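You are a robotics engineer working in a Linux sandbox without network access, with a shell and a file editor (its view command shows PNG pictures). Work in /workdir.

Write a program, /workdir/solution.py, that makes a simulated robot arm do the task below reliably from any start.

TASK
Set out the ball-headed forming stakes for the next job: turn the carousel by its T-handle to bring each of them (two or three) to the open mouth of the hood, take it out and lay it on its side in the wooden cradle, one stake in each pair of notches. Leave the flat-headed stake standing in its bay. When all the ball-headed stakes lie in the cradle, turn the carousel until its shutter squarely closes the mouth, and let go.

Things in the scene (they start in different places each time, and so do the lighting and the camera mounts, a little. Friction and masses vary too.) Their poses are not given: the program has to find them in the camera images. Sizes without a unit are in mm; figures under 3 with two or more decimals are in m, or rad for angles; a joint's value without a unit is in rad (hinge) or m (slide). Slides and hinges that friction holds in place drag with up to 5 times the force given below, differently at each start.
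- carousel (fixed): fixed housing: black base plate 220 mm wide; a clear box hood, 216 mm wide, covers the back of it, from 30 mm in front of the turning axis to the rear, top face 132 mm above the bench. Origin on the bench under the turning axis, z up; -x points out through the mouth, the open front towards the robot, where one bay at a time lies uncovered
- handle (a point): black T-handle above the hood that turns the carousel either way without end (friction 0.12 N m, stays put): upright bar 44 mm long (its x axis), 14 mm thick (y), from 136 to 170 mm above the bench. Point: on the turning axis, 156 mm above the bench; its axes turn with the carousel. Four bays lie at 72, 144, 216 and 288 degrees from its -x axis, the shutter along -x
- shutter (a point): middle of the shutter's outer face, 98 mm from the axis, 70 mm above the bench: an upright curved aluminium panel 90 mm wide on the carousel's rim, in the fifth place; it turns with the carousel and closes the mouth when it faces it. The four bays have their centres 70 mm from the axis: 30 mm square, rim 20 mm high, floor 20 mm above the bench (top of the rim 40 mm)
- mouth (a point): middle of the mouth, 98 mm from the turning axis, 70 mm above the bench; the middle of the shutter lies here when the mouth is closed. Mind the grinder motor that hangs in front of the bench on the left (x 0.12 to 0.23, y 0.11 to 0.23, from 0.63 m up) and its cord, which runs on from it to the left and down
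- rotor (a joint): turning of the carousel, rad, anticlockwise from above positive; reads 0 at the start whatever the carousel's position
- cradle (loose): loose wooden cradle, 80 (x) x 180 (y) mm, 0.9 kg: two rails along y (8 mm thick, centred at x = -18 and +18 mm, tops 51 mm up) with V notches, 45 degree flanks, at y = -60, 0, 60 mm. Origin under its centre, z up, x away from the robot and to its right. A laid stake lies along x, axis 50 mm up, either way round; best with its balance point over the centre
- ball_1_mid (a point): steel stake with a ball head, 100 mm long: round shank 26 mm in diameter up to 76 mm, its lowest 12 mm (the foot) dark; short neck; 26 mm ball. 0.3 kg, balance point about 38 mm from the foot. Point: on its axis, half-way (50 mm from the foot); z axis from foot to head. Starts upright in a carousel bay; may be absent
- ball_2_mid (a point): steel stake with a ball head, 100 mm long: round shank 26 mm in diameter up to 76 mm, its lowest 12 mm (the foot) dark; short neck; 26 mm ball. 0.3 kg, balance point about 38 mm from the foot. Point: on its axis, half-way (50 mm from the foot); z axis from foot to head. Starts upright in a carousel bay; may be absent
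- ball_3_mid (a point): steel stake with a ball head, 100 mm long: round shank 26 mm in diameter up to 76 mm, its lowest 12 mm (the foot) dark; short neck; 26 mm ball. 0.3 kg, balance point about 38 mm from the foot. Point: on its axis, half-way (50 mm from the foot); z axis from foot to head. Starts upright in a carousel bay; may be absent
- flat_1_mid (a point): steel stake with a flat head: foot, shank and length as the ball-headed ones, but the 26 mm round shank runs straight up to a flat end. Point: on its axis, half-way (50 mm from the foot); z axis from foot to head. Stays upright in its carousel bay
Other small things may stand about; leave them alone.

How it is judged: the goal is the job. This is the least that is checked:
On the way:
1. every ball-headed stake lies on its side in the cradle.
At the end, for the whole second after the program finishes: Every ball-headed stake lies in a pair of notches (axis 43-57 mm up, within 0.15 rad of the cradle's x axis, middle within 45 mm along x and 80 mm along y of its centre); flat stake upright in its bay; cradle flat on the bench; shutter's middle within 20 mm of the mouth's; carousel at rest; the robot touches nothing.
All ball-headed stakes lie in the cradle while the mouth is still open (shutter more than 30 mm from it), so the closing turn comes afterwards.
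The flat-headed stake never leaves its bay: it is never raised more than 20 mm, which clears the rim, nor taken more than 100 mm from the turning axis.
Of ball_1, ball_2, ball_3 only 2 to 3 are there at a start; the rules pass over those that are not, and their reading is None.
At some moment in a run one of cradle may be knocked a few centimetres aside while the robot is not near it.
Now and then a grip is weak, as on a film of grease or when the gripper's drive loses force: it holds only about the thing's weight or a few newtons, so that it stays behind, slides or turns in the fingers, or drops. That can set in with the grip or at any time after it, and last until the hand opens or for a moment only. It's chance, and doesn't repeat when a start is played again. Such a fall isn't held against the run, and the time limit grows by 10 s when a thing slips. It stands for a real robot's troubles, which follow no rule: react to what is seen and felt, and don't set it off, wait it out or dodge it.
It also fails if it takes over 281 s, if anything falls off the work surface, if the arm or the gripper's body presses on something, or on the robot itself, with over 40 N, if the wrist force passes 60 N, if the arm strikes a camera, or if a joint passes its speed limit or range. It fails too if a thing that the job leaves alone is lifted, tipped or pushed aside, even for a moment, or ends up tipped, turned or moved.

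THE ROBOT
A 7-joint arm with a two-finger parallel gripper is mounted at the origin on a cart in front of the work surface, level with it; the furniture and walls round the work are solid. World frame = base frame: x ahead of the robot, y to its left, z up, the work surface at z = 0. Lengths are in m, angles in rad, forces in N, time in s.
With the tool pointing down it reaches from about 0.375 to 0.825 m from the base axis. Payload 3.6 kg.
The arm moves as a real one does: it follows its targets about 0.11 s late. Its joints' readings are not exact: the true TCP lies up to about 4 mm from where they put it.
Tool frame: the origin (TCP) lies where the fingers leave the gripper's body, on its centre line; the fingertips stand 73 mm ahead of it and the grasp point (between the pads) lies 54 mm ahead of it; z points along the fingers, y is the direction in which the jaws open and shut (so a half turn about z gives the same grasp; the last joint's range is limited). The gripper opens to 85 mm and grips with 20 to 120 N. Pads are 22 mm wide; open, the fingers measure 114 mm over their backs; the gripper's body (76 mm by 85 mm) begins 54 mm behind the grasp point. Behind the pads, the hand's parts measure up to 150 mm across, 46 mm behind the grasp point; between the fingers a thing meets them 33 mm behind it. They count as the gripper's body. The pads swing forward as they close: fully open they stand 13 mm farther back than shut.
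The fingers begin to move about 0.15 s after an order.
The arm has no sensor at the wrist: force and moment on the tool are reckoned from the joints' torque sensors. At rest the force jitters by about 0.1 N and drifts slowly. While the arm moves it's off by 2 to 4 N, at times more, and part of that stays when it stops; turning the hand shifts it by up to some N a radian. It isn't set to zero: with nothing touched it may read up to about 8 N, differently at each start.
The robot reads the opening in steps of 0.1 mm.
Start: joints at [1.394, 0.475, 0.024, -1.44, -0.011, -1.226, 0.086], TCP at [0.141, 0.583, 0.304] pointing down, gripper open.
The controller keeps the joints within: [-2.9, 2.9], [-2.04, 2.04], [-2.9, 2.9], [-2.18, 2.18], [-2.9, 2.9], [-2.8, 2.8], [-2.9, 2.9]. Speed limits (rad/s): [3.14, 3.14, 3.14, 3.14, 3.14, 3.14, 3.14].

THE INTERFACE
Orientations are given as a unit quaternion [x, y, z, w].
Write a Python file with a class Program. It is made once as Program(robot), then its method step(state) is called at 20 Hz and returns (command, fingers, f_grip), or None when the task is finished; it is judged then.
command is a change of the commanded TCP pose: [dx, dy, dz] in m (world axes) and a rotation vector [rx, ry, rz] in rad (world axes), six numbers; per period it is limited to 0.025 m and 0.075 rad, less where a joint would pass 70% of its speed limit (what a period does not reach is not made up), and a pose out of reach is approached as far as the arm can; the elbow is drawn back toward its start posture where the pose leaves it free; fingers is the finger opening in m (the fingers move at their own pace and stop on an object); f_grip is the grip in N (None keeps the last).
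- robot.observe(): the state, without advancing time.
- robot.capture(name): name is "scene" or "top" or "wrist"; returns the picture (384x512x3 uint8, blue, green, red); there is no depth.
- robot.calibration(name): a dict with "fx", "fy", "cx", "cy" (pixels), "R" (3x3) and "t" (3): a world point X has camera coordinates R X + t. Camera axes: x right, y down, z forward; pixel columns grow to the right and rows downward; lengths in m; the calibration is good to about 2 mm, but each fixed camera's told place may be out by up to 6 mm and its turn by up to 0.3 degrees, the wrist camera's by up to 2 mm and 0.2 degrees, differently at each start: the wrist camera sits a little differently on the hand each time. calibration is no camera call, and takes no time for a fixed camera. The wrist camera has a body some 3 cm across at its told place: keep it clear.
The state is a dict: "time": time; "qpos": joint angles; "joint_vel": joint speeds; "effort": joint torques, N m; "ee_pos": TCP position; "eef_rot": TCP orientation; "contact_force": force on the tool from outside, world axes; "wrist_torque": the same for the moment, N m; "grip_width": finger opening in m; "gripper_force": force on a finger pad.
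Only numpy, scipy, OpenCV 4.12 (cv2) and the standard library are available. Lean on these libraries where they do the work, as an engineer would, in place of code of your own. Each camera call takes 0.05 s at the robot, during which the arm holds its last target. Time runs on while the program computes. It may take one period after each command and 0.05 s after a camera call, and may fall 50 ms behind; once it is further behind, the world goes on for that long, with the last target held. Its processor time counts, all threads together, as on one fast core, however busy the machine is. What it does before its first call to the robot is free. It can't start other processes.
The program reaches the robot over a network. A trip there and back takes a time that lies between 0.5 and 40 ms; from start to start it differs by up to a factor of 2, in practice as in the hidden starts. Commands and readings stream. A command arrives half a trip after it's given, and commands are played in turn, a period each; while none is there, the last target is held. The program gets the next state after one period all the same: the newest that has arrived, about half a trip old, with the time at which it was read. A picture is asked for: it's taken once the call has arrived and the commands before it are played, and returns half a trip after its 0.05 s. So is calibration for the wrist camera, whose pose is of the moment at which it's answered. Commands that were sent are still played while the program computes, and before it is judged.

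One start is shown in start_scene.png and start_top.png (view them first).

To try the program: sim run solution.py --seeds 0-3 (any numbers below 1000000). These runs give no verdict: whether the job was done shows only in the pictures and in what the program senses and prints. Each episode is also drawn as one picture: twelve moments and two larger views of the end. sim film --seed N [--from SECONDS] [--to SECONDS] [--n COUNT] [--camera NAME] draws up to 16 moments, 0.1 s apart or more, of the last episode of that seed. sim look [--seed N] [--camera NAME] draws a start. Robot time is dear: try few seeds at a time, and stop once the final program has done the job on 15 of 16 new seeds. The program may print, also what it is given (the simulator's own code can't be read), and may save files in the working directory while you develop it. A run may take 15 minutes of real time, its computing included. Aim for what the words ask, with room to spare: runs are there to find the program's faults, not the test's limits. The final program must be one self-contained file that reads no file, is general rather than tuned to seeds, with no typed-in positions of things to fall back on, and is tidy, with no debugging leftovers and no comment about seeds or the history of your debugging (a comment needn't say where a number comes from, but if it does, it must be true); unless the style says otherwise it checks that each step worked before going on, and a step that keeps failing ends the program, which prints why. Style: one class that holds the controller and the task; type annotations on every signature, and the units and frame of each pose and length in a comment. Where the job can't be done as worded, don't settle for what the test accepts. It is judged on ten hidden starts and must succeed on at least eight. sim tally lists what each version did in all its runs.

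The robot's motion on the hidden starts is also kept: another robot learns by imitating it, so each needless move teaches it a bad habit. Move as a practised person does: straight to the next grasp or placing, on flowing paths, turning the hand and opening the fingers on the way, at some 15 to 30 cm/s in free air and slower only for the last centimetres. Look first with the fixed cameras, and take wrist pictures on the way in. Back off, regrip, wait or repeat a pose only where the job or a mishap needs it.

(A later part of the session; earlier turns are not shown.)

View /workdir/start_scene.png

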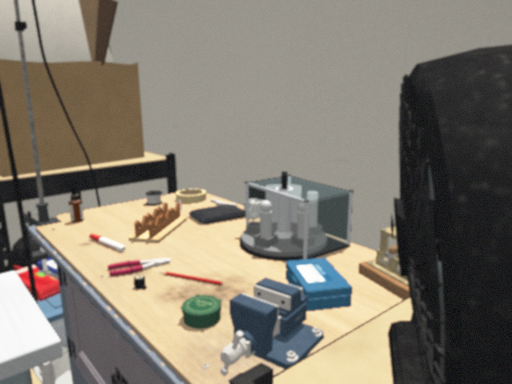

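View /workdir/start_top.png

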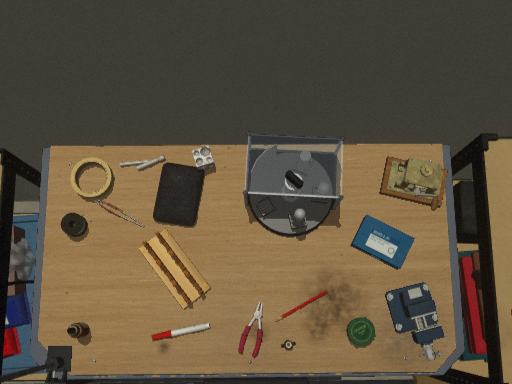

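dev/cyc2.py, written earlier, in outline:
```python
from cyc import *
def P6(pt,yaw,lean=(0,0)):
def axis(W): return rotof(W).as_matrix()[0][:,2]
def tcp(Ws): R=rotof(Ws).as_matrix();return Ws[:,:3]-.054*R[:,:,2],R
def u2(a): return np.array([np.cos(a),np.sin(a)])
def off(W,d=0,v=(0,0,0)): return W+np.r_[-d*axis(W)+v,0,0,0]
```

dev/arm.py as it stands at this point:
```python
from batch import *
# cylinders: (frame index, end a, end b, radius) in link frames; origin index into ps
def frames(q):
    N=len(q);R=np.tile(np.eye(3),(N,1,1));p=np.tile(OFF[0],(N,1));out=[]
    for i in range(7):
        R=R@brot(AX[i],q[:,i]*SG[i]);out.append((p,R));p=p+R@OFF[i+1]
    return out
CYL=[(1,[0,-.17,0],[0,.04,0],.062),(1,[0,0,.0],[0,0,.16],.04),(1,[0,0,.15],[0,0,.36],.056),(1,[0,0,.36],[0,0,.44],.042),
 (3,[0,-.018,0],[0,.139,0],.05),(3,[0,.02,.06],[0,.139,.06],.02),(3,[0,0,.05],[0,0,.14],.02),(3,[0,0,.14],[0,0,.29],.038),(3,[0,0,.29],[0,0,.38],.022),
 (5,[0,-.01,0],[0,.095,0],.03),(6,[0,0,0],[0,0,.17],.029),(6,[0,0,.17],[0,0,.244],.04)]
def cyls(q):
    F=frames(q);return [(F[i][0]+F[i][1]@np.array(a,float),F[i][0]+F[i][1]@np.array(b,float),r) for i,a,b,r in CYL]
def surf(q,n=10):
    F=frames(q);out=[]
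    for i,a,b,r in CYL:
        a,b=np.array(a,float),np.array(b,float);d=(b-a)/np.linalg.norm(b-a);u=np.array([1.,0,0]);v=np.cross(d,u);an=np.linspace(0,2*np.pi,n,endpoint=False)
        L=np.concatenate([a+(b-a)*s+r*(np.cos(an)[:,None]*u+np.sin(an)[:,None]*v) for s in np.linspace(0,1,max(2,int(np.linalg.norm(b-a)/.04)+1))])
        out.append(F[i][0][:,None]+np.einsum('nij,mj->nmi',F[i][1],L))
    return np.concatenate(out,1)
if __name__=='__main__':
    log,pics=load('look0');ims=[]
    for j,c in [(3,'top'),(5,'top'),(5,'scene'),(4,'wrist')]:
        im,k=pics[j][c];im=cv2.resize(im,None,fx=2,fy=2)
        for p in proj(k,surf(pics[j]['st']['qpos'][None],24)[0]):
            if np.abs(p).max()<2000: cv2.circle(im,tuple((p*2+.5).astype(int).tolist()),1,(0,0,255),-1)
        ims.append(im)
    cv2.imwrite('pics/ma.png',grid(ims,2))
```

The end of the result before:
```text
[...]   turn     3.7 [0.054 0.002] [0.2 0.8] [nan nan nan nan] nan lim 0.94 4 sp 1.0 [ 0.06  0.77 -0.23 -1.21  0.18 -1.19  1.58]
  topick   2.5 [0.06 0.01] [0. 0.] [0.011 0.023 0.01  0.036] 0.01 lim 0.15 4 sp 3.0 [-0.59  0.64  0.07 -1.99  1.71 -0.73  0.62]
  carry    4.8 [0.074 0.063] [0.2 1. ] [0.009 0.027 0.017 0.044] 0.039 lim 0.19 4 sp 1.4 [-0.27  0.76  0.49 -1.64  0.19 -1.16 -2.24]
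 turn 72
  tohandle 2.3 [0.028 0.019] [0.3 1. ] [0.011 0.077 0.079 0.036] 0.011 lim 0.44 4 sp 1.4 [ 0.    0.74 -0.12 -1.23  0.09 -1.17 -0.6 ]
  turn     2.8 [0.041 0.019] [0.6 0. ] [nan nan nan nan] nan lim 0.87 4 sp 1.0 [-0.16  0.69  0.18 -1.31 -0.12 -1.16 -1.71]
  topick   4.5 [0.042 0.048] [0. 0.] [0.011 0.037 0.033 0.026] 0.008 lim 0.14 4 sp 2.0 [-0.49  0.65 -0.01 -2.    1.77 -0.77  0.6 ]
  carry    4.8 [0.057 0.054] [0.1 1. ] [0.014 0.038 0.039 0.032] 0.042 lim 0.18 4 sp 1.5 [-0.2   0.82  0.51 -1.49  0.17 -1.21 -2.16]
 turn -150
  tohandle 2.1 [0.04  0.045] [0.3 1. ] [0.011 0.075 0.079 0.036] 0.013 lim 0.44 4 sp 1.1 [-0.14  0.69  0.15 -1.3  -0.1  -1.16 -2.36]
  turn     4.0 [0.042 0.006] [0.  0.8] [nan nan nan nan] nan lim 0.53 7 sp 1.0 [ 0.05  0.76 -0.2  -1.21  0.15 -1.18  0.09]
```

```bash
cd /workdir; cat > dev/opt2.py <<'E'
from cyc2 import *
import sys
seed=int(sys.argv[1]);yend=float(sys.argv[2])
START=P6([.141,.583,.25],1.335);GATE=P6([.62,-.16,.28],yend,(-.2,-.45))
def run(paths,q0):
    n=max(map(len,paths));W=np.array([np.vstack([w,np.tile(w[-1],(n-len(w),1))]) for w in paths]);P,R=tcp(W.reshape(-1,6))
    return btrack(q0,P.reshape(len(W),n,3),R.reshape(len(W),n,3,3)),W
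def f(X,v=False):
    C=[np.vstack([START,x.reshape(-1,6),GATE]) for x in X];paths=[timed(c,v1=.1,V=.3,Wm=1.4) for c in C];T=np.array([len(w)/20 for w in paths])
    paths=[w[:200] for w in paths]
    Q,W=run(paths,np.tile(Q0,(len(X),1)));N=len(X)
    for i,w in enumerate(paths): Q[i,len(w):]=Q[i,len(w)-1]
    Qs=Q[:,::3].reshape(-1,7);cl=bclear(Qs).reshape(N,-1,6);g=grinder(Qs).reshape(N,-1,2);cl[...,0]=g[...,0];cl=cl.min(1)
    sp=np.abs(np.diff(Q,axis=1)).max((1,2))*20;L=np.linalg.norm(np.diff(W[...,:3],axis=1),axis=2).sum(1);lim=(LIM-np.abs(Q)).min(1)
    c=100*np.maximum(0,np.array([.045,.04,.05,.003,.05,.05])-cl).sum(1)+2*L+.5*T+3*np.maximum(0,sp-1.5)+10*np.maximum(0,0.3-lim).sum(1)+0.1*np.abs(np.diff(Q,axis=1)).sum((1,2))+5*np.maximum(0,Q[:,-1,0]+0.2)+5*np.maximum(0,0.1-Q[:,-1,1])
    if v: print('cost',c,'cl',cl,'len',L,'T',T,'sp',sp,'lim',lim.min());print(C[0].round(2).tolist());print(np.c_[W[0],Q[0]][::8].round(2))
    return np.nan_to_num(c,nan=1e6)
if __name__=='__main__':
  x=np.array([[0.045, 0.493, 0.39, 1.601, 0.076, -0.061], [0.017, 0.086, 0.56, 2.0, 0.472, 0.131], [0.126, -0.04, 0.5, 0.296, 0.7, -0.532], [0.04, -0.07, 0.6, -1.5, -0.1, -.9], [0.392, -0.24, 0.45, -2.2, 0.1, -0.1]])
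  b=cma(f,x.ravel(),np.tile([.04,.04,.04,.25,.2,.2],5),110,N=60,seed=seed);f(b[1][None],True)
E
rm /tmp/o_*; for a in "0 -2.0" "1 -1.5" "2 -1.0" "3 -2.0"; do (OMP_NUM_THREADS=1 python3 dev/opt2.py $a > "/tmp/o_$a" 2>&1 &) ; done; sleep 30; while pgrep -f opt2.py >/dev/null; do sleep 3; done; tail -n 30 /tmp/o_*
```

```text
==> /tmp/o_0 -2.0 <==
cost [9.6706] cl [[0.0181 0.0423 0.0936 0.0064 0.1431 0.1354]] len [1.351] T [6.25] sp [1.1606] lim 0.3071610803252782
[[0.14, 0.58, 0.25, 1.34, 0.0, 0.0], [0.06, 0.35, 0.36, 1.66, -0.19, 0.01], [0.01, 0.14, 0.51, 2.08, 0.09, 0.12], [0.11, -0.08, 0.47, 0.02, 0.42, -0.21], [0.11, -0.12, 0.5, -1.53, -0.45, -0.58], [0.36, -0.28, 0.42, -2.62, 0.82, 0.17], [0.62, -0.16, 0.28, -2.0, 0.45, -0.2]]
[[ 0.14  0.58  0.25  1.34 -0.    0.    1.39  0.47  0.02 -1.45 -0.01 -1.23  0.08]
 [ 0.13  0.54  0.27  1.4  -0.03  0.    1.41  0.39  0.02 -1.52 -0.01 -1.27  0.04]
 [ 0.09  0.44  0.32  1.54 -0.08  0.01  1.45  0.19  0.02 -1.66  0.   -1.37 -0.07]
 [ 0.06  0.34  0.37  1.67 -0.09  0.03  1.5  -0.04 -0.   -1.77  0.03 -1.5  -0.18]
 [ 0.04  0.24  0.43  1.73 -0.02  0.05  1.55 -0.31 -0.02 -1.84  0.04 -1.64 -0.2 ]
 [ 0.05  0.12  0.47  1.53  0.12  0.03  1.48 -0.62  0.   -1.87  0.04 -1.78 -0.04]
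 [ 0.07  0.03  0.48  0.98  0.23 -0.06  1.15 -0.81 -0.04 -1.87  0.02 -1.85  0.15]
 [ 0.09 -0.02  0.48  0.42  0.25 -0.15  0.73 -0.82 -0.15 -1.86  0.01 -1.84  0.19]
 [ 0.1  -0.07  0.48 -0.14  0.17 -0.26  0.27 -0.76 -0.2  -1.85  0.   -1.76  0.25]
 [ 0.11 -0.1   0.48 -0.7   0.03 -0.36 -0.17 -0.71 -0.16 -1.87  0.03 -1.65  0.4 ]
 [ 0.14 -0.13  0.48 -1.26 -0.04 -0.37 -0.5  -0.6  -0.12 -1.86  0.11 -1.55  0.67]
 [ 0.2  -0.18  0.47 -1.76  0.11 -0.26 -0.66 -0.32 -0.11 -1.74  0.22 -1.6   1.01]
 [ 0.3  -0.21  0.44 -2.15  0.38 -0.11 -0.72  0.05 -0.07 -1.53  0.35 -1.75  1.39]
 [ 0.41 -0.22  0.39 -2.28  0.54 -0.04 -0.7   0.31  0.02 -1.37  0.44 -1.77  1.62]
 [ 0.51 -0.2   0.34 -2.21  0.55 -0.08 -0.64  0.45  0.11 -1.3   0.46 -1.62  1.65]
 [ 0.6  -0.17  0.29 -2.05  0.48 -0.17 -0.56  0.51  0.17 -1.3   0.43 -1.39  1.56]]

==> /tmp/o_1 -1.5 <==
cost [9.6641] cl [[0.0185 0.0428 0.104  0.0061 0.1371 0.1303]] len [1.3675] T [6.3] sp [1.2411] lim 0.3176230706876635
[[0.14, 0.58, 0.25, 1.34, 0.0, 0.0], [0.06, 0.38, 0.31, 1.84, -0.71, -0.12], [0.02, 0.12, 0.53, 1.83, 0.01, 0.1], [0.09, -0.07, 0.46, 0.41, 0.49, -0.12], [0.06, -0.1, 0.52, -1.92, -0.39, -0.41], [0.41, -0.28, 0.42, -2.09, 0.94, 0.01], [0.62, -0.16, 0.28, -1.5, 0.45, -0.2]]
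[[ 0.14  0.58  0.25  1.34 -0.01 -0.    1.4   0.47  0.02 -1.44 -0.01 -1.23  0.08]
 [ 0.12  0.54  0.26  1.44 -0.14 -0.02  1.43  0.45  0.04 -1.45 -0.06 -1.38  0.03]
 [ 0.09  0.44  0.31  1.63 -0.36 -0.05  1.48  0.34  0.05 -1.55 -0.08 -1.6  -0.08]
 [ 0.06  0.33  0.36  1.74 -0.41 -0.05  1.53  0.14  0.04 -1.69 -0.05 -1.72 -0.16]
 [ 0.05  0.23  0.42  1.73 -0.29 -0.02  1.59 -0.16  0.   -1.8  -0.01 -1.79 -0.14]
 [ 0.04  0.12  0.47  1.52 -0.02  0.01  1.55 -0.54  0.   -1.85  0.01 -1.85  0.03]
 [ 0.06  0.03  0.49  1.04  0.22 -0.03  1.25 -0.83 -0.03 -1.86  0.03 -1.89  0.19]
 [ 0.07 -0.03  0.48  0.48  0.28 -0.1   0.81 -0.86 -0.16 -1.85  0.03 -1.89  0.22]
 [ 0.07 -0.06  0.48 -0.08  0.21 -0.18  0.33 -0.78 -0.21 -1.84  0.03 -1.86  0.26]
 [ 0.08 -0.08  0.48 -0.64  0.1  -0.24 -0.15 -0.69 -0.17 -1.83  0.05 -1.8   0.36]
 [ 0.11 -0.11  0.49 -1.2   0.03 -0.27 -0.52 -0.6  -0.12 -1.81  0.11 -1.72  0.6 ]
 [ 0.18 -0.16  0.48 -1.7   0.17 -0.23 -0.7  -0.32 -0.11 -1.72  0.25 -1.71  0.94]
 [ 0.29 -0.2   0.45 -1.9   0.44 -0.15 -0.74  0.04 -0.1  -1.53  0.42 -1.79  1.11]
 [ 0.4  -0.22  0.4  -1.9   0.6  -0.11 -0.74  0.3   0.   -1.38  0.52 -1.8   1.19]
 [ 0.5  -0.21  0.35 -1.76  0.62 -0.12 -0.69  0.44  0.11 -1.29  0.53 -1.66  1.16]
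 [ 0.59 -0.18  0.3  -1.58  0.51 -0.17 -0.58  0.51  0.18 -1.29  0.46 -1.42  1.06]]

==> /tmp/o_2 -1.0 <==
cost [9.681] cl [[0.0188 0.0403 0.0996 0.0061 0.109  0.1287]] len [1.4043] T [6.35] sp [1.3372] lim 0.3362243657102437
[[0.14, 0.58, 0.25, 1.34, 0.0, 0.0], [0.05, 0.43, 0.38, 1.49, -0.09, 0.08], [0.04, 0.03, 0.54, 1.59, 0.11, 0.11], [0.04, -0.05, 0.45, 0.53, 0.04, 0.04], [0.07, -0.14, 0.55, -2.05, -0.2, -0.41], [0.42, -0.27, 0.38, -1.67, 0.97, 0.09], [0.62, -0.16, 0.28, -1.0, 0.45, -0.2]]
[[ 0.14  0.58  0.25  1.34 -0.    0.    1.39  0.47  0.02 -1.44 -0.01 -1.23  0.08]
 [ 0.12  0.55  0.28  1.37 -0.02  0.02  1.41  0.39  0.03 -1.49  0.01 -1.28  0.06]
 [ 0.09  0.46  0.34  1.43 -0.04  0.05  1.44  0.19  0.02 -1.6   0.04 -1.4   0.01]
 [ 0.06  0.36  0.4   1.47 -0.03  0.07  1.48 -0.04 -0.01 -1.7   0.07 -1.52 -0.02]
 [ 0.05  0.25  0.45  1.48  0.    0.09  1.51 -0.28 -0.04 -1.77  0.08 -1.66  0.  ]
 [ 0.04  0.14  0.48  1.41  0.04  0.09  1.49 -0.53 -0.04 -1.8   0.08 -1.84  0.07]
 [ 0.04  0.02  0.5   1.12  0.07  0.08  1.3  -0.74 -0.04 -1.8   0.07 -2.03  0.18]
 [ 0.04 -0.04  0.49  0.57  0.04  0.02  0.82 -0.77 -0.07 -1.83 -0.01 -2.07  0.21]
 [ 0.05 -0.07  0.49  0.02 -0.01 -0.06  0.29 -0.74 -0.06 -1.84 -0.07 -1.99  0.2 ]
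 [ 0.06 -0.09  0.5  -0.53 -0.04 -0.14 -0.19 -0.69 -0.07 -1.81 -0.05 -1.88  0.27]
 [ 0.09 -0.12  0.5  -1.08 -0.02 -0.2  -0.55 -0.59 -0.09 -1.76  0.05 -1.79  0.47]
 [ 0.17 -0.17  0.49 -1.56  0.17 -0.2  -0.72 -0.31 -0.12 -1.68  0.23 -1.76  0.77]
 [ 0.27 -0.21  0.45 -1.69  0.44 -0.12 -0.75  0.04 -0.1  -1.54  0.39 -1.82  0.88]
 [ 0.38 -0.22  0.4  -1.6   0.62 -0.07 -0.76  0.3   0.   -1.4   0.5  -1.82  0.88]
 [ 0.49 -0.21  0.35 -1.39  0.65 -0.07 -0.72  0.46  0.13 -1.3   0.52 -1.71  0.78]
 [ 0.58 -0.18  0.3  -1.13  0.54 -0.15 -0.62  0.51  0.21 -1.29  0.45 -1.46  0.62]]

==> /tmp/o_3 -2.0 <==
cost [9.7066] cl [[0.0168 0.0405 0.0879 0.0065 0.1185 0.1113]] len [1.332] T [6.15] sp [1.3755] lim 0.29711944820908776
[[0.14, 0.58, 0.25, 1.34, 0.0, 0.0], [0.06, 0.33, 0.4, 1.21, -0.37, 0.02], [0.03, 0.17, 0.49, 1.76, 0.29, 0.05], [0.08, -0.08, 0.46, 0.57, 0.12, 0.12], [0.01, -0.09, 0.47, -1.4, 0.22, -0.19], [0.34, -0.17, 0.34, -2.63, 0.6, -0.34], [0.62, -0.16, 0.28, -2.0, 0.45, -0.2]]
[[ 0.14  0.58  0.25  1.33 -0.    0.    1.4   0.47  0.02 -1.44 -0.01 -1.23  0.09]
 [ 0.13  0.54  0.27  1.32 -0.06  0.    1.42  0.41  0.01 -1.48 -0.01 -1.31  0.11]
 [ 0.1   0.45  0.33  1.3  -0.15  0.01  1.46  0.24 -0.01 -1.58 -0.   -1.47  0.15]
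 [ 0.07  0.34  0.39  1.34 -0.16  0.02  1.52  0.02 -0.03 -1.7   0.01 -1.59  0.15]
 [ 0.05  0.24  0.44  1.42 -0.04  0.04  1.57 -0.29 -0.05 -1.8   0.02 -1.67  0.11]
 [ 0.05  0.12  0.47  1.36  0.15  0.06  1.53 -0.63 -0.05 -1.88  0.05 -1.75  0.13]
 [ 0.06  0.01  0.47  0.91  0.18  0.08  1.19 -0.79 -0.13 -1.87  0.06 -1.93  0.21]
 [ 0.06 -0.05  0.47  0.35  0.16  0.05  0.69 -0.75 -0.22 -1.85  0.02 -1.98  0.18]
 [ 0.06 -0.08  0.46 -0.21  0.17 -0.01  0.14 -0.66 -0.25 -1.85  0.02 -1.94  0.17]
 [ 0.06 -0.09  0.46 -0.77  0.21 -0.09 -0.32 -0.56 -0.25 -1.85  0.1  -1.87  0.26]
 [ 0.1  -0.11  0.44 -1.32  0.29 -0.16 -0.63 -0.44 -0.22 -1.87  0.23 -1.8   0.53]
 [ 0.18 -0.13  0.41 -1.86  0.4  -0.24 -0.78 -0.26 -0.14 -1.88  0.39 -1.68  0.96]
 [ 0.29 -0.15  0.37 -2.18  0.48 -0.27 -0.77 -0.05 -0.04 -1.84  0.52 -1.53  1.3 ]
 [ 0.41 -0.16  0.33 -2.26  0.5  -0.27 -0.7   0.15  0.05 -1.72  0.57 -1.4   1.48]
 [ 0.52 -0.16  0.3  -2.17  0.49 -0.24 -0.62  0.35  0.14 -1.53  0.52 -1.32  1.54]
 [ 0.61 -0.16  0.28 -2.03  0.46 -0.21 -0.55  0.49  0.21 -1.35  0.42 -1.31  1.54]]
```

```bash
cd /workdir; python3 - <<'E'
s=open('dev/arm.py').read()
s=s.replace("        out.append(F[i][0][:,None]","        if r==.05: L=np.concatenate([L]+[b+rr*(np.cos(an+rr*50)[:,None]*u+np.sin(an+rr*50)[:,None]*v) for rr in (.012,.025,.038,.05)])\n        out.append(F[i][0][:,None]")
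open('dev/arm.py','w').write(s)
s=open('dev/opt2.py').read()
s=s.replace("np.array([.045,.04,.05,.003,.05,.05])-cl).sum(1)","np.array([.033,.04,.05,.003,.05,.05])-cl)@[3,1,1,1,1,1]").replace("Q[:,::3]","Q[:,::2]")
s=s.replace("np.c_[W[0],Q[0]][::8].round(2)","np.c_[W[0],Q[0],grinder(Q[0])*10][::6].round(2)")
a=s.index("  x=np.array([[0.045");b=s.index("  b=cma")
s=s[:a]+"  x=np.array([[0.05, 0.43, 0.38, 1.49, -0.09, 0.08], [0.04, 0.03, 0.54, 1.59, 0.11, 0.11], [0.04, -0.05, 0.45, 0.3, 0.04, 0.04], [-0.03, -0.14, 0.52, -2.6, -0.0, -0.3], [0.3, -0.37, 0.38, -2.4, 0.7, 0.09]])\n"+s[b:]
open('dev/opt2.py','w').write(s)
E
rm /tmp/o_*; for a in "0 -2.0" "1 -1.5" "2 -1.0" "3 -1.5"; do (OMP_NUM_THREADS=1 python3 dev/opt2.py $a > "/tmp/o_$a" 2>&1 &) ; done; sleep 30; while pgrep -f opt2.py >/dev/null; do sleep 3; done; tail -n 30 /tmp/o_*
```

```text
==> /tmp/o_0 -2.0 <==
cost [12.5839] cl [[0.0139 0.042  0.0815 0.0063 0.1205 0.1151]] len [1.3294] T [6.25] sp [1.3269] lim 0.3062580589666659
[[0.14, 0.58, 0.25, 1.34, 0.0, 0.0], [0.09, 0.39, 0.35, 1.32, 0.02, 0.04], [0.01, 0.13, 0.49, 1.54, -0.19, 0.03], [0.09, -0.04, 0.46, 0.91, 0.36, 0.15], [-0.0, -0.11, 0.47, -2.13, -0.08, -0.45], [0.43, -0.18, 0.37, -2.23, 0.96, 0.02], [0.62, -0.16, 0.28, -2.0, 0.45, -0.2]]
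[[ 0.14  0.58  0.25  1.33  0.    0.    1.39  0.47  0.02 -1.45 -0.01 -1.23  0.08  0.7   1.26]
 [ 0.13  0.56  0.26  1.33  0.    0.01  1.4   0.41  0.01 -1.5   0.   -1.23  0.08  0.72  1.26]
 [ 0.12  0.49  0.3   1.34  0.    0.02  1.43  0.27 -0.01 -1.62  0.02 -1.26  0.07  0.6   1.26]
 [ 0.1   0.42  0.34  1.35 -0.01  0.03  1.46  0.1  -0.03 -1.72  0.03 -1.34  0.07  0.63  1.22]
 [ 0.08  0.34  0.38  1.37 -0.03  0.04  1.5  -0.07 -0.04 -1.79  0.03 -1.46  0.08  0.66  1.19]
 [ 0.06  0.26  0.42  1.39 -0.05  0.04  1.53 -0.24 -0.04 -1.83  0.03 -1.61  0.1   0.38  1.15]
 [ 0.05  0.18  0.45  1.38 -0.05  0.05  1.54 -0.41 -0.03 -1.85  0.04 -1.76  0.14  0.3   0.8 ]
 [ 0.05  0.09  0.47  1.28  0.03  0.07  1.49 -0.62 -0.04 -1.87  0.06 -1.88  0.2   0.31  0.85]
 [ 0.06  0.01  0.47  0.92  0.15  0.07  1.23 -0.79 -0.11 -1.87  0.06 -1.94  0.25  0.95  1.35]
 [ 0.06 -0.02  0.47  0.5   0.2   0.03  0.85 -0.8  -0.16 -1.87  0.05 -1.95  0.26  1.34  1.67]
 [ 0.06 -0.05  0.46  0.08  0.19 -0.03  0.46 -0.77 -0.19 -1.87  0.05 -1.94  0.26  1.25  1.6 ]
 [ 0.05 -0.06  0.46 -0.34  0.17 -0.1   0.07 -0.72 -0.2  -1.87  0.05 -1.9   0.28  1.21  1.23]
 [ 0.06 -0.08  0.46 -0.76  0.16 -0.16 -0.28 -0.67 -0.2  -1.87  0.09 -1.85  0.34  1.36  1.03]
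 [ 0.07 -0.1   0.45 -1.18  0.17 -0.21 -0.57 -0.59 -0.2  -1.87  0.16 -1.8   0.48  1.53  1.09]
 [ 0.11 -0.11  0.44 -1.59  0.23 -0.23 -0.76 -0.46 -0.16 -1.87  0.26 -1.76  0.73  1.18  1.16]
 [ 0.19 -0.13  0.43 -1.91  0.39 -0.2  -0.83 -0.24 -0.08 -1.82  0.39 -1.74  1.04  0.36  1.03]
 [ 0.27 -0.15  0.4  -2.06  0.54 -0.15 -0.81 -0.02 -0.01 -1.73  0.48 -1.72  1.25  0.14  0.79]
 [ 0.36 -0.16  0.38 -2.12  0.64 -0.12 -0.77  0.17  0.06 -1.62  0.55 -1.7   1.39  0.23  0.83]
 [ 0.45 -0.16  0.35 -2.13  0.67 -0.11 -0.72  0.32  0.12 -1.49  0.57 -1.64  1.48  0.66  0.98]
 [ 0.53 -0.16  0.32 -2.09  0.62 -0.13 -0.65  0.44  0.18 -1.38  0.53 -1.53  1.52  0.87  0.96]
 [ 0.59 -0.16  0.29 -2.03  0.51 -0.17 -0.58  0.5   0.2  -1.32  0.45 -1.39  1.53  0.87  0.92]]

==> /tmp/o_1 -1.5 <==
cost [12.5733] cl [[0.0139 0.0412 0.095  0.0068 0.1125 0.1112]] len [1.3298] T [6.25] sp [1.3035] lim 0.3050333009039239
[[0.14, 0.58, 0.25, 1.34, 0.0, 0.0], [0.02, 0.3, 0.4, 1.62, -0.16, 0.07], [0.06, 0.03, 0.5, 1.61, 0.07, 0.18], [0.04, -0.09, 0.44, -0.15, 0.32, -0.07], [0.06, -0.06, 0.48, -1.91, -0.03, -0.44], [0.35, -0.2, 0.36, -1.77, 0.96, 0.17], [0.62, -0.16, 0.28, -1.5, 0.45, -0.2]]
[[ 0.14  0.58  0.25  1.34 -0.    0.    1.39  0.47  0.02 -1.45 -0.01 -1.23  0.08  0.7   1.26]
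 [ 0.13  0.56  0.26  1.36 -0.01  0.01  1.4   0.42  0.02 -1.49 -0.   -1.25  0.06  0.72  1.26]
 [ 0.11  0.5   0.3   1.42 -0.04  0.02  1.43  0.29  0.02 -1.59  0.01 -1.3   0.02  0.68  1.26]
 [ 0.08  0.42  0.33  1.48 -0.07  0.04  1.46  0.13  0.   -1.7   0.04 -1.39 -0.02  0.68  1.22]
 [ 0.06  0.34  0.37  1.53 -0.08  0.07  1.49 -0.04 -0.01 -1.78  0.06 -1.49 -0.05  0.74  1.19]
 [ 0.05  0.26  0.41  1.55 -0.07  0.09  1.52 -0.22 -0.03 -1.83  0.07 -1.61 -0.06  0.41  1.19]
 [ 0.04  0.18  0.44  1.51 -0.03  0.11  1.53 -0.42 -0.05 -1.87  0.08 -1.74 -0.02  0.2   0.77]
 [ 0.04  0.09  0.46  1.36  0.04  0.11  1.45 -0.62 -0.06 -1.87  0.08 -1.87  0.06  0.24  0.83]
 [ 0.05  0.01  0.47  0.99  0.14  0.08  1.18 -0.78 -0.09 -1.87  0.07 -1.96  0.16  0.96  1.4 ]
 [ 0.05 -0.03  0.47  0.57  0.2   0.02  0.82 -0.82 -0.15 -1.87  0.06 -1.97  0.16  1.43  1.67]
 [ 0.05 -0.05  0.46  0.15  0.22 -0.04  0.43 -0.79 -0.21 -1.87  0.05 -1.95  0.15  1.41  1.58]
 [ 0.05 -0.07  0.46 -0.27  0.22 -0.11  0.04 -0.73 -0.24 -1.87  0.08 -1.9   0.16  1.39  1.21]
 [ 0.05 -0.07  0.46 -0.69  0.19 -0.19 -0.33 -0.68 -0.22 -1.87  0.13 -1.86  0.23  1.44  1.02]
 [ 0.07 -0.08  0.46 -1.11  0.17 -0.25 -0.63 -0.63 -0.17 -1.87  0.2  -1.83  0.39  1.45  1.12]
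 [ 0.11 -0.09  0.45 -1.51  0.24 -0.24 -0.82 -0.5  -0.11 -1.87  0.29 -1.79  0.66  1.18  1.18]
 [ 0.19 -0.13  0.42 -1.71  0.44 -0.14 -0.83 -0.21 -0.04 -1.82  0.38 -1.78  0.87  0.26  0.96]
 [ 0.27 -0.15  0.39 -1.75  0.59 -0.06 -0.81  0.04  0.01 -1.71  0.45 -1.78  0.96  0.14  0.76]
 [ 0.35 -0.17  0.36 -1.72  0.67 -0.02 -0.77  0.23  0.08 -1.59  0.5  -1.74  1.01  0.44  0.91]
 [ 0.44 -0.17  0.34 -1.66  0.67 -0.03 -0.73  0.36  0.14 -1.48  0.51 -1.66  1.04  0.78  0.99]
 [ 0.53 -0.17  0.31 -1.59  0.6  -0.09 -0.66  0.45  0.19 -1.38  0.48 -1.53  1.04  0.92  0.97]
 [ 0.59 -0.16  0.29 -1.53  0.5  -0.17 -0.58  0.5   0.22 -1.33  0.43 -1.38  1.04  0.89  0.92]]

==> /tmp/o_2 -1.0 <==
cost [12.6095] cl [[0.0139 0.0419 0.0898 0.0068 0.1072 0.1023]] len [1.3542] T [6.3] sp [1.3956] lim 0.30307377795264867
[[0.14, 0.58, 0.25, 1.34, 0.0, 0.0], [0.04, 0.31, 0.4, 1.34, 0.02, 0.07], [0.04, 0.11, 0.49, 1.58, 0.1, 0.15], [0.06, -0.1, 0.46, 0.27, 0.14, -0.0], [-0.02, -0.03, 0.46, -2.04, 0.13, -0.29], [0.3, -0.21, 0.4, -1.44, 0.92, 0.35], [0.62, -0.16, 0.28, -1.0, 0.45, -0.2]]
[[ 0.14  0.58  0.25  1.34  0.    0.    1.39  0.47  0.02 -1.45 -0.01 -1.23  0.08  0.7   1.26]
 [ 0.13  0.56  0.26  1.34  0.    0.01  1.4   0.41  0.01 -1.5   0.   -1.23  0.08  0.72  1.25]
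 [ 0.11  0.5   0.3   1.34  0.01  0.02  1.43  0.27 -0.01 -1.62  0.03 -1.25  0.08  0.62  1.25]
 [ 0.09  0.42  0.34  1.35  0.02  0.04  1.47  0.09 -0.03 -1.73  0.05 -1.31  0.08  0.66  1.21]
 [ 0.06  0.34  0.38  1.37  0.03  0.06  1.5  -0.1  -0.04 -1.81  0.06 -1.41  0.09  0.67  1.19]
 [ 0.05  0.26  0.42  1.38  0.05  0.08  1.53 -0.29 -0.05 -1.85  0.07 -1.54  0.1   0.21  1.12]
 [ 0.04  0.18  0.45  1.36  0.07  0.1   1.53 -0.48 -0.06 -1.87  0.08 -1.68  0.13  0.19  0.75]
 [ 0.04  0.09  0.47  1.22  0.1   0.1   1.45 -0.65 -0.06 -1.87  0.08 -1.84  0.21  0.37  0.86]
 [ 0.05  0.01  0.47  0.85  0.12  0.06  1.18 -0.78 -0.07 -1.87  0.06 -1.97  0.3   0.98  1.42]
 [ 0.05 -0.04  0.47  0.43  0.12  0.02  0.8  -0.8  -0.12 -1.87  0.02 -2.    0.29  1.4   1.67]
 [ 0.04 -0.06  0.47  0.01  0.13 -0.04  0.39 -0.78 -0.15 -1.88  0.01 -1.97  0.27  1.23  1.55]
 [ 0.04 -0.07  0.46 -0.41  0.13 -0.08 -0.02 -0.74 -0.16 -1.88  0.04 -1.93  0.28  1.18  1.15]
 [ 0.03 -0.07  0.46 -0.83  0.15 -0.12 -0.4  -0.69 -0.17 -1.88  0.09 -1.92  0.33  1.3   1.03]
 [ 0.04 -0.07  0.46 -1.24  0.21 -0.13 -0.7  -0.6  -0.16 -1.88  0.16 -1.92  0.46  1.47  1.15]
 [ 0.09 -0.1   0.44 -1.55  0.38 -0.05 -0.85 -0.37 -0.09 -1.86  0.25 -1.93  0.68  0.73  1.08]
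 [ 0.17 -0.13  0.42 -1.57  0.55  0.06 -0.83 -0.1  -0.03 -1.77  0.32 -1.92  0.76  0.15  0.84]
 [ 0.26 -0.15  0.4  -1.5   0.64  0.11 -0.79  0.1   0.04 -1.66  0.39 -1.9   0.77  0.15  0.78]
 [ 0.34 -0.17  0.38 -1.39  0.67  0.1  -0.76  0.25  0.1  -1.54  0.44 -1.84  0.75  0.5   0.95]
 [ 0.43 -0.17  0.35 -1.27  0.65  0.05 -0.72  0.36  0.17 -1.44  0.46 -1.74  0.7   0.78  0.99]
 [ 0.51 -0.17  0.32 -1.15  0.58 -0.04 -0.67  0.44  0.22 -1.36  0.44 -1.58  0.64  0.91  0.97]
 [ 0.59 -0.16  0.29 -1.05  0.5  -0.14 -0.61  0.49  0.25 -1.33  0.41 -1.41  0.58  0.92  0.94]]

==> /tmp/o_3 -1.5 <==
cost [12.5575] cl [[0.0139 0.0414 0.0863 0.0067 0.1184 0.1131]] len [1.3313] T [6.25] sp [1.3949] lim 0.30104569996652963
[[0.14, 0.58, 0.25, 1.34, 0.0, 0.0], [0.05, 0.31, 0.36, 1.48, -0.15, 0.06], [0.03, 0.12, 0.5, 1.48, 0.01, 0.06], [0.08, -0.09, 0.44, 0.5, 0.29, 0.09], [0.01, -0.06, 0.49, -2.08, -0.11, -0.48], [0.3, -0.2, 0.38, -1.78, 0.85, 0.2], [0.62, -0.16, 0.28, -1.5, 0.45, -0.2]]
[[ 0.14  0.58  0.25  1.34 -0.    0.    1.39  0.47  0.02 -1.45 -0.01 -1.23  0.08  0.7   1.26]
 [ 0.13  0.56  0.26  1.35 -0.01  0.01  1.4   0.42  0.02 -1.49 -0.   -1.24  0.07  0.72  1.26]
 [ 0.11  0.49  0.29  1.38 -0.04  0.02  1.43  0.29  0.   -1.61  0.01 -1.29  0.04  0.65  1.26]
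 [ 0.09  0.41  0.33  1.42 -0.07  0.03  1.46  0.13 -0.02 -1.72  0.03 -1.37  0.02  0.65  1.22]
 [ 0.07  0.33  0.36  1.44 -0.08  0.04  1.5  -0.05 -0.03 -1.81  0.03 -1.47  0.03  0.72  1.19]
 [ 0.05  0.25  0.4   1.44 -0.07  0.05  1.53 -0.23 -0.04 -1.86  0.04 -1.6   0.06  0.4   1.15]
 [ 0.05  0.17  0.44  1.39 -0.03  0.06  1.53 -0.44 -0.03 -1.87  0.05 -1.73  0.13  0.28  0.78]
 [ 0.05  0.09  0.47  1.21  0.06  0.07  1.45 -0.64 -0.03 -1.88  0.06 -1.86  0.23  0.37  0.86]
 [ 0.06  0.01  0.47  0.84  0.15  0.06  1.18 -0.79 -0.1  -1.88  0.05 -1.95  0.29  1.02  1.41]
 [ 0.06 -0.04  0.46  0.42  0.18  0.02  0.8  -0.8  -0.17 -1.88  0.02 -1.96  0.27  1.39  1.67]
 [ 0.06 -0.06  0.46 -0.    0.16 -0.05  0.39 -0.76 -0.19 -1.88  0.01 -1.92  0.25  1.2   1.55]
 [ 0.05 -0.07  0.46 -0.42  0.13 -0.12 -0.02 -0.72 -0.17 -1.88  0.04 -1.88  0.28  1.15  1.16]
 [ 0.05 -0.08  0.46 -0.84  0.11 -0.19 -0.37 -0.7  -0.15 -1.88  0.09 -1.84  0.37  1.24  1.02]
 [ 0.07 -0.09  0.46 -1.26  0.12 -0.23 -0.65 -0.63 -0.14 -1.87  0.16 -1.81  0.53  1.35  1.13]
 [ 0.11 -0.11  0.45 -1.64  0.23 -0.2  -0.82 -0.46 -0.11 -1.86  0.26 -1.8   0.77  1.05  1.15]
 [ 0.19 -0.14  0.42 -1.77  0.43 -0.09 -0.83 -0.18 -0.05 -1.79  0.34 -1.79  0.93  0.18  0.93]
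 [ 0.27 -0.16  0.39 -1.77  0.55 -0.02 -0.79  0.04  0.02 -1.7   0.41 -1.77  1.    0.14  0.76]
 [ 0.35 -0.17  0.37 -1.72  0.6  -0.01 -0.75  0.21  0.08 -1.59  0.46 -1.72  1.03  0.35  0.86]
 [ 0.44 -0.17  0.34 -1.66  0.6  -0.04 -0.7   0.33  0.14 -1.49  0.47 -1.63  1.05  0.66  0.97]
 [ 0.53 -0.17  0.31 -1.58  0.55 -0.1  -0.64  0.43  0.19 -1.4   0.45 -1.5   1.05  0.83  0.96]
 [ 0.59 -0.16  0.29 -1.52  0.48 -0.17 -0.58  0.49  0.22 -1.34  0.41 -1.37  1.05  0.86  0.92]]
```

```bash
cd /workdir; python3 - <<'E'
s=open('dev/opt2.py').read()
s=s.replace("cl=cl.min(1)","soft=np.maximum(0,.035-g[...,0]).sum(1);cl=cl.min(1)").replace("+2*L+","+60*soft+2*L+").replace("[3,1,1,1,1,1]","[1,1,1,1,1,1]")
a=s.index("  x=np.array([[0.05");b=s.index("  b=cma")
s=s[:a]+"  x=np.array([[0.03, 0.35, 0.38, 1.49, -0.09, 0.08], [0.02, 0.1, 0.5, 1.59, 0.0, 0.11], [0.04, -0.07, 0.45, 0.1, 0.1, 0.0], [-0.06, -0.1, 0.48, -3.0, -0.0, -0.3], [0.15, -0.45, 0.38, -2.4, 0.7, 0.09]])\n"+s[b:].replace("110","130")
open('dev/opt2.py','w').write(s)
E
rm /tmp/o_*; for a in "0 -2.0" "1 -1.5" "2 -2.0" "3 -1.5"; do (OMP_NUM_THREADS=1 python3 dev/opt2.py $a > "/tmp/o_$a" 2>&1 &) ; done; sleep 30; while pgrep -f opt2.py >/dev/null; do sleep 3; done; tail -n 30 /tmp/o_*
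```

```text
==> /tmp/o_0 -2.0 <==
cost [8.4134] cl [[0.0342 0.0542 0.1023 0.0064 0.1791 0.1931]] len [1.6749] T [7.3] sp [1.5199] lim 0.5537314915183416
[[0.14, 0.58, 0.25, 1.34, 0.0, 0.0], [0.04, 0.4, 0.5, 1.05, 0.09, 0.04], [0.0, 0.11, 0.63, 1.66, 0.02, -0.01], [0.12, -0.04, 0.57, 0.47, 0.21, 0.18], [0.04, -0.23, 0.49, -2.77, 0.09, -0.77], [0.11, -0.42, 0.37, -2.47, 0.9, -0.21], [0.62, -0.16, 0.28, -2.0, 0.45, -0.2]]
[[ 0.14  0.58  0.25  1.33  0.    0.    1.4   0.47  0.02 -1.44 -0.01 -1.23  0.09  0.71  1.26]
 [ 0.13  0.57  0.27  1.31  0.01  0.    1.41  0.42  0.01 -1.47 -0.   -1.25  0.11  0.73  1.25]
 [ 0.11  0.52  0.33  1.26  0.03  0.01  1.45  0.29 -0.   -1.51  0.02 -1.32  0.18  0.7   1.24]
 [ 0.08  0.46  0.39  1.22  0.04  0.02  1.49  0.13 -0.02 -1.54  0.03 -1.42  0.25  0.73  1.2 ]
 [ 0.06  0.4   0.45  1.21  0.06  0.02  1.53 -0.02 -0.01 -1.55  0.03 -1.55  0.3   0.81  1.17]
 [ 0.04  0.33  0.51  1.24  0.06  0.02  1.56 -0.15 -0.   -1.53  0.02 -1.7   0.33  0.81  1.16]
 [ 0.03  0.26  0.55  1.28  0.07  0.03  1.6  -0.29  0.   -1.51  0.03 -1.85  0.33  0.5   1.16]
 [ 0.03  0.17  0.58  1.31  0.07  0.03  1.62 -0.42 -0.   -1.49  0.03 -2.    0.32  0.47  0.97]
 [ 0.05  0.09  0.6   1.18  0.09  0.06  1.56 -0.55 -0.04 -1.49  0.05 -2.12  0.37  0.36  0.91]
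 [ 0.07  0.02  0.59  0.78  0.13  0.06  1.31 -0.63 -0.12 -1.51  0.04 -2.17  0.45  0.73  1.2 ]
 [ 0.08 -0.03  0.58  0.36  0.15  0.03  0.97 -0.64 -0.19 -1.54  0.02 -2.15  0.47  1.1   1.52]
 [ 0.09 -0.06  0.56 -0.06  0.16 -0.04  0.61 -0.63 -0.22 -1.57 -0.   -2.09  0.49  1.15  1.66]
 [ 0.09 -0.09  0.55 -0.48  0.16 -0.13  0.26 -0.62 -0.26 -1.6   0.01 -2.01  0.52  1.32  1.42]
 [ 0.08 -0.12  0.54 -0.9   0.17 -0.23 -0.06 -0.58 -0.33 -1.62  0.06 -1.92  0.57  1.7   1.13]
 [ 0.08 -0.15  0.52 -1.31  0.18 -0.32 -0.31 -0.51 -0.43 -1.63  0.14 -1.85  0.65  2.15  1.03]
 [ 0.07 -0.19  0.5  -1.72  0.21 -0.41 -0.5  -0.38 -0.59 -1.61  0.27 -1.82  0.74  1.42  1.06]
 [ 0.07 -0.24  0.48 -2.12  0.3  -0.47 -0.66 -0.09 -0.82 -1.56  0.45 -1.88  0.74  0.34  0.94]
 [ 0.09 -0.31  0.44 -2.4   0.49 -0.43 -0.92  0.29 -0.8  -1.46  0.58 -2.02  0.75  0.98  1.08]
 [ 0.16 -0.33  0.39 -2.42  0.62 -0.34 -0.91  0.41 -0.65 -1.43  0.61 -2.    0.91  1.3   1.14]
 [ 0.25 -0.32  0.36 -2.36  0.65 -0.28 -0.82  0.42 -0.51 -1.45  0.63 -1.9   1.04  1.21  1.07]
 [ 0.33 -0.29  0.34 -2.28  0.64 -0.25 -0.73  0.42 -0.38 -1.46  0.65 -1.78  1.14  1.08  1.  ]
 [ 0.41 -0.26  0.32 -2.2   0.6  -0.22 -0.63  0.43 -0.27 -1.44  0.65 -1.65  1.23  0.86  0.95]
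 [ 0.49 -0.22  0.3  -2.12  0.55 -0.21 -0.54  0.46 -0.17 -1.4   0.63 -1.52  1.31  0.69  0.88]
 [ 0.57 -0.19  0.29 -2.05  0.49 -0.2  -0.45  0.51 -0.09 -1.33  0.58 -1.42  1.39  0.59  0.81]
 [ 0.61 -0.16  0.28 -2.01  0.46 -0.2  -0.41  0.54 -0.03 -1.28  0.52 -1.36  1.45  0.56  0.76]]

==> /tmp/o_1 -1.5 <==
cost [8.3206] cl [[0.0357 0.0508 0.0775 0.0063 0.1356 0.1495]] len [1.6144] T [7.3] sp [1.4982] lim 0.3401051760512397
[[0.14, 0.58, 0.25, 1.34, 0.0, 0.0], [0.09, 0.28, 0.36, 1.92, -0.52, -0.06], [0.0, 0.1, 0.54, 1.26, -0.48, -0.5], [0.11, -0.12, 0.52, -0.83, 0.64, 0.52], [-0.08, -0.21, 0.54, -3.12, 0.2, -0.63], [0.19, -0.41, 0.36, -1.73, 0.92, -0.32], [0.62, -0.16, 0.28, -1.5, 0.45, -0.2]]
[[ 0.14  0.58  0.25  1.34 -0.01 -0.    1.39  0.47  0.02 -1.44 -0.01 -1.23  0.08  0.7   1.26]
 [ 0.14  0.55  0.26  1.39 -0.05 -0.01  1.4   0.44  0.03 -1.47 -0.03 -1.28  0.04  0.72  1.26]
 [ 0.12  0.49  0.29  1.5  -0.16 -0.03  1.42  0.35  0.02 -1.55 -0.06 -1.4  -0.04  0.79  1.25]
 [ 0.11  0.41  0.32  1.6  -0.28 -0.06  1.47  0.23  0.02 -1.64 -0.09 -1.54 -0.1   0.72  1.23]
 [ 0.09  0.33  0.36  1.65 -0.37 -0.11  1.53  0.11  0.01 -1.73 -0.12 -1.68 -0.09  0.87  1.18]
 [ 0.07  0.25  0.4   1.6  -0.42 -0.17  1.61 -0.04  0.02 -1.8  -0.14 -1.82  0.02  1.01  1.14]
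 [ 0.05  0.18  0.45  1.42 -0.41 -0.22  1.66 -0.22  0.08 -1.84 -0.14 -1.97  0.28  0.79  0.98]
 [ 0.04  0.11  0.49  1.06 -0.3  -0.22  1.61 -0.44  0.15 -1.83 -0.11 -2.07  0.64  0.69  1.01]
 [ 0.04  0.05  0.51  0.69 -0.14 -0.14  1.49 -0.61  0.13 -1.8  -0.07 -2.09  0.88  0.66  1.15]
 [ 0.05  0.01  0.52  0.32  0.02 -0.04  1.29 -0.73  0.02 -1.75 -0.02 -2.09  0.98  0.88  1.34]
 [ 0.06 -0.03  0.53 -0.06  0.17  0.06  0.99 -0.75 -0.16 -1.69  0.05 -2.1   0.96  1.3   1.59]
 [ 0.06 -0.07  0.53 -0.45  0.29  0.13  0.7  -0.66 -0.37 -1.64  0.12 -2.14  0.92  1.51  1.69]
 [ 0.06 -0.1   0.52 -0.86  0.38  0.16  0.43 -0.52 -0.54 -1.59  0.14 -2.18  0.9   1.93  1.57]
 [ 0.05 -0.13  0.52 -1.29  0.42  0.11  0.11 -0.39 -0.62 -1.56  0.13 -2.19  0.9   2.13  1.28]
 [ 0.03 -0.15  0.52 -1.71  0.42 -0.   -0.23 -0.29 -0.65 -1.53  0.13 -2.16  0.94  1.36  1.05]
 [ 0.01 -0.19  0.52 -2.13  0.41 -0.18 -0.52 -0.17 -0.75 -1.49  0.2  -2.11  0.96  0.71  1.07]
 [ 0.03 -0.25  0.48 -2.39  0.47 -0.37 -0.87  0.16 -0.9  -1.45  0.44 -2.11  0.73  0.65  1.  ]
 [ 0.09 -0.3   0.44 -2.25  0.59 -0.4  -1.    0.31 -0.71 -1.44  0.54 -2.09  0.62  1.13  1.14]
 [ 0.16 -0.32  0.4  -2.06  0.66 -0.37 -0.98  0.36 -0.53 -1.45  0.6  -2.02  0.6   1.27  1.15]
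 [ 0.25 -0.31  0.37 -1.9   0.68 -0.33 -0.92  0.38 -0.38 -1.47  0.64 -1.9   0.61  1.24  1.14]
 [ 0.33 -0.29  0.34 -1.77  0.67 -0.3  -0.84  0.39 -0.25 -1.48  0.66 -1.77  0.64  1.16  1.07]
 [ 0.41 -0.26  0.32 -1.66  0.63 -0.27 -0.74  0.41 -0.15 -1.46  0.65 -1.63  0.7   1.01  1.01]
 [ 0.49 -0.23  0.3  -1.59  0.57 -0.24 -0.63  0.44 -0.06 -1.42  0.61 -1.5   0.78  0.84  0.95]
 [ 0.57 -0.19  0.29 -1.53  0.5  -0.21 -0.52  0.49  0.01 -1.35  0.55 -1.4   0.89  0.71  0.87]
 [ 0.61 -0.16  0.28 -1.5   0.46 -0.2  -0.46  0.53  0.05 -1.29  0.49 -1.35  0.98  0.64  0.82]]

==> /tmp/o_2 -2.0 <==
cost [8.267] cl [[0.0348 0.0416 0.0816 0.0065 0.1098 0.1533]] len [1.6003] T [7.1] sp [1.5476] lim 0.4138800324101286
[[0.14, 0.58, 0.25, 1.34, 0.0, 0.0], [0.05, 0.39, 0.41, 1.29, 0.42, 0.38], [-0.05, 0.16, 0.58, 1.1, -0.16, -0.34], [0.16, -0.09, 0.52, -0.0, 0.04, 0.39], [-0.04, -0.11, 0.51, -3.09, 0.8, -0.68], [0.11, -0.35, 0.33, -2.28, 0.67, -0.17], [0.62, -0.16, 0.28, -2.0, 0.45, -0.2]]
[[ 0.14  0.58  0.25  1.33  0.    0.    1.39  0.47  0.02 -1.45 -0.01 -1.22  0.08  0.7   1.26]
 [ 0.13  0.56  0.27  1.33  0.05  0.04  1.38  0.4   0.02 -1.51  0.04 -1.2   0.06  0.68  1.26]
 [ 0.1   0.51  0.31  1.31  0.14  0.12  1.37  0.22  0.01 -1.63  0.15 -1.18  0.01  0.46  1.26]
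 [ 0.07  0.44  0.36  1.29  0.2   0.17  1.39  0.03 -0.02 -1.73  0.22 -1.23  0.03  0.46  1.15]
 [ 0.05  0.37  0.42  1.24  0.22  0.16  1.43 -0.15 -0.01 -1.76  0.2  -1.34  0.15  0.56  1.23]
 [ 0.02  0.3   0.46  1.18  0.18  0.11  1.46 -0.3   0.05 -1.75  0.13 -1.52  0.34  0.42  1.23]
 [ 0.01  0.23  0.51  1.07  0.09  0.01  1.48 -0.41  0.13 -1.71  0.06 -1.75  0.55  0.72  1.22]
 [ 0.01  0.14  0.54  0.89 -0.01 -0.05  1.47 -0.5   0.15 -1.67  0.03 -1.97  0.73  0.75  1.16]
 [ 0.04  0.06  0.54  0.58 -0.03  0.01  1.4  -0.6   0.03 -1.67  0.02 -2.1   0.86  0.49  1.06]
 [ 0.08 -0.01  0.54  0.18  0.03  0.08  1.16 -0.65 -0.13 -1.67  0.   -2.14  0.88  0.84  1.31]
 [ 0.09 -0.04  0.53 -0.24  0.11  0.1   0.8  -0.62 -0.25 -1.66  0.01 -2.1   0.83  0.84  1.66]
 [ 0.09 -0.07  0.52 -0.65  0.21  0.05  0.42 -0.57 -0.31 -1.66  0.05 -2.05  0.83  1.15  1.57]
 [ 0.08 -0.09  0.52 -1.06  0.31 -0.03  0.08 -0.53 -0.37 -1.65  0.13 -2.03  0.88  1.65  1.25]
 [ 0.06 -0.1   0.51 -1.46  0.41 -0.13 -0.2  -0.47 -0.47 -1.65  0.23 -2.04  0.94  2.13  1.06]
 [ 0.04 -0.12  0.5  -1.87  0.51 -0.25 -0.44 -0.35 -0.62 -1.65  0.31 -2.07  0.98  1.37  1.04]
 [ 0.03 -0.15  0.48 -2.27  0.62 -0.35 -0.65 -0.09 -0.84 -1.64  0.39 -2.13  0.92  0.35  0.95]
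 [ 0.05 -0.22  0.43 -2.48  0.68 -0.37 -0.88  0.22 -0.83 -1.63  0.43 -2.1   0.8   0.76  1.03]
 [ 0.11 -0.25  0.38 -2.43  0.67 -0.31 -0.86  0.29 -0.68 -1.63  0.49 -1.97  0.88  0.89  1.04]
 [ 0.2  -0.26  0.35 -2.33  0.64 -0.26 -0.78  0.3  -0.54 -1.64  0.55 -1.83  0.98  0.83  1.  ]
 [ 0.28 -0.25  0.33 -2.25  0.6  -0.23 -0.69  0.31 -0.4  -1.62  0.58 -1.7   1.07  0.7   0.96]
 [ 0.37 -0.24  0.31 -2.17  0.56 -0.21 -0.61  0.34 -0.28 -1.58  0.6  -1.58  1.17  0.58  0.92]
 [ 0.46 -0.21  0.3  -2.1   0.52 -0.2  -0.54  0.39 -0.18 -1.51  0.59 -1.48  1.26  0.54  0.87]
 [ 0.54 -0.19  0.29 -2.05  0.49 -0.2  -0.47  0.46 -0.09 -1.4   0.56 -1.4   1.36  0.53  0.82]
 [ 0.6  -0.17  0.28 -2.01  0.46 -0.2  -0.43  0.52 -0.02 -1.31  0.52 -1.36  1.44  0.56  0.78]]

==> /tmp/o_3 -1.5 <==
cost [8.1473] cl [[0.0346 0.0472 0.1039 0.0067 0.1112 0.1426]] len [1.5998] T [7.] sp [1.4966] lim 0.36988039034926024
[[0.14, 0.58, 0.25, 1.34, 0.0, 0.0], [-0.01, 0.29, 0.46, 2.2, 0.07, 0.14], [0.02, 0.0, 0.51, 1.04, -0.43, -0.2], [0.13, -0.09, 0.5, -0.37, 0.38, 0.66], [-0.09, -0.15, 0.48, -1.87, 0.25, -0.41], [0.2, -0.41, 0.4, -2.66, 1.11, -0.7], [0.62, -0.16, 0.28, -1.5, 0.45, -0.2]]
[[ 0.14  0.58  0.25  1.34  0.    0.    1.39  0.47  0.02 -1.45 -0.01 -1.23  0.08  0.7   1.26]
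 [ 0.13  0.56  0.27  1.4   0.01  0.01  1.4   0.41  0.03 -1.49 -0.   -1.23  0.02  0.71  1.26]
 [ 0.1   0.5   0.31  1.54  0.01  0.03  1.41  0.26  0.04 -1.6   0.02 -1.27 -0.11  0.63  1.27]
 [ 0.07  0.43  0.35  1.68  0.01  0.05  1.44  0.09  0.04 -1.69  0.05 -1.35 -0.21  0.71  1.23]
 [ 0.05  0.36  0.39  1.77 -0.01  0.06  1.49 -0.07  0.03 -1.75  0.06 -1.47 -0.25  0.84  1.19]
 [ 0.03  0.28  0.43  1.77 -0.04  0.05  1.54 -0.22  0.04 -1.78  0.06 -1.63 -0.2   0.7   1.18]
 [ 0.02  0.2   0.47  1.66 -0.09  0.03  1.55 -0.37  0.06 -1.79  0.06 -1.81 -0.04  0.67  1.18]
 [ 0.02  0.11  0.49  1.37 -0.15  0.01  1.49 -0.5   0.09 -1.8   0.06 -1.99  0.22  0.62  1.05]
 [ 0.04  0.04  0.5   0.95 -0.16  0.05  1.35 -0.61  0.03 -1.81  0.04 -2.11  0.45  0.45  1.12]
 [ 0.06 -0.02  0.5   0.54 -0.07  0.16  1.12 -0.65 -0.12 -1.77  0.03 -2.16  0.5   0.72  1.33]
 [ 0.07 -0.05  0.5   0.15  0.06  0.27  0.8  -0.56 -0.31 -1.72  0.04 -2.17  0.43  0.6   1.67]
 [ 0.08 -0.08  0.5  -0.26  0.19  0.34  0.47 -0.43 -0.43 -1.69  0.06 -2.18  0.39  1.18  1.61]
 [ 0.05 -0.1   0.5  -0.69  0.28  0.28  0.13 -0.4  -0.43 -1.69  0.04 -2.16  0.47  1.66  1.3 ]
 [ 0.03 -0.13  0.49 -1.1   0.33  0.11 -0.2  -0.42 -0.45 -1.7   0.04 -2.1   0.52  1.92  1.06]
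 [ 0.01 -0.16  0.48 -1.49  0.39 -0.11 -0.49 -0.31 -0.62 -1.66  0.12 -2.02  0.47  1.13  1.06]
 [ 0.02 -0.21  0.46 -1.86  0.51 -0.33 -0.76  0.06 -0.87 -1.57  0.36 -2.05  0.3   0.35  0.92]
 [ 0.08 -0.27  0.44 -2.15  0.68 -0.48 -0.98  0.34 -0.79 -1.51  0.59 -2.16  0.44  1.2   1.15]
 [ 0.16 -0.3   0.41 -2.25  0.78 -0.53 -0.99  0.43 -0.66 -1.48  0.75 -2.15  0.67  1.48  1.15]
 [ 0.25 -0.3   0.38 -2.23  0.8  -0.52 -0.93  0.44 -0.52 -1.48  0.83 -2.03  0.82  1.44  1.17]
 [ 0.33 -0.29  0.36 -2.13  0.78 -0.48 -0.84  0.44 -0.39 -1.49  0.85 -1.86  0.88  1.28  1.1 ]
 [ 0.42 -0.26  0.34 -1.99  0.71 -0.41 -0.74  0.43 -0.26 -1.47  0.83 -1.68  0.9   1.1   1.01]
 [ 0.5  -0.23  0.31 -1.82  0.62 -0.34 -0.62  0.45 -0.15 -1.43  0.75 -1.52  0.91  0.84  0.94]
 [ 0.57 -0.19  0.29 -1.64  0.53 -0.26 -0.5   0.49 -0.06 -1.35  0.62 -1.4   0.94  0.65  0.85]
 [ 0.61 -0.16  0.28 -1.52  0.46 -0.21 -0.42  0.54 -0.   -1.28  0.52 -1.35  0.97  0.59  0.78]]
```

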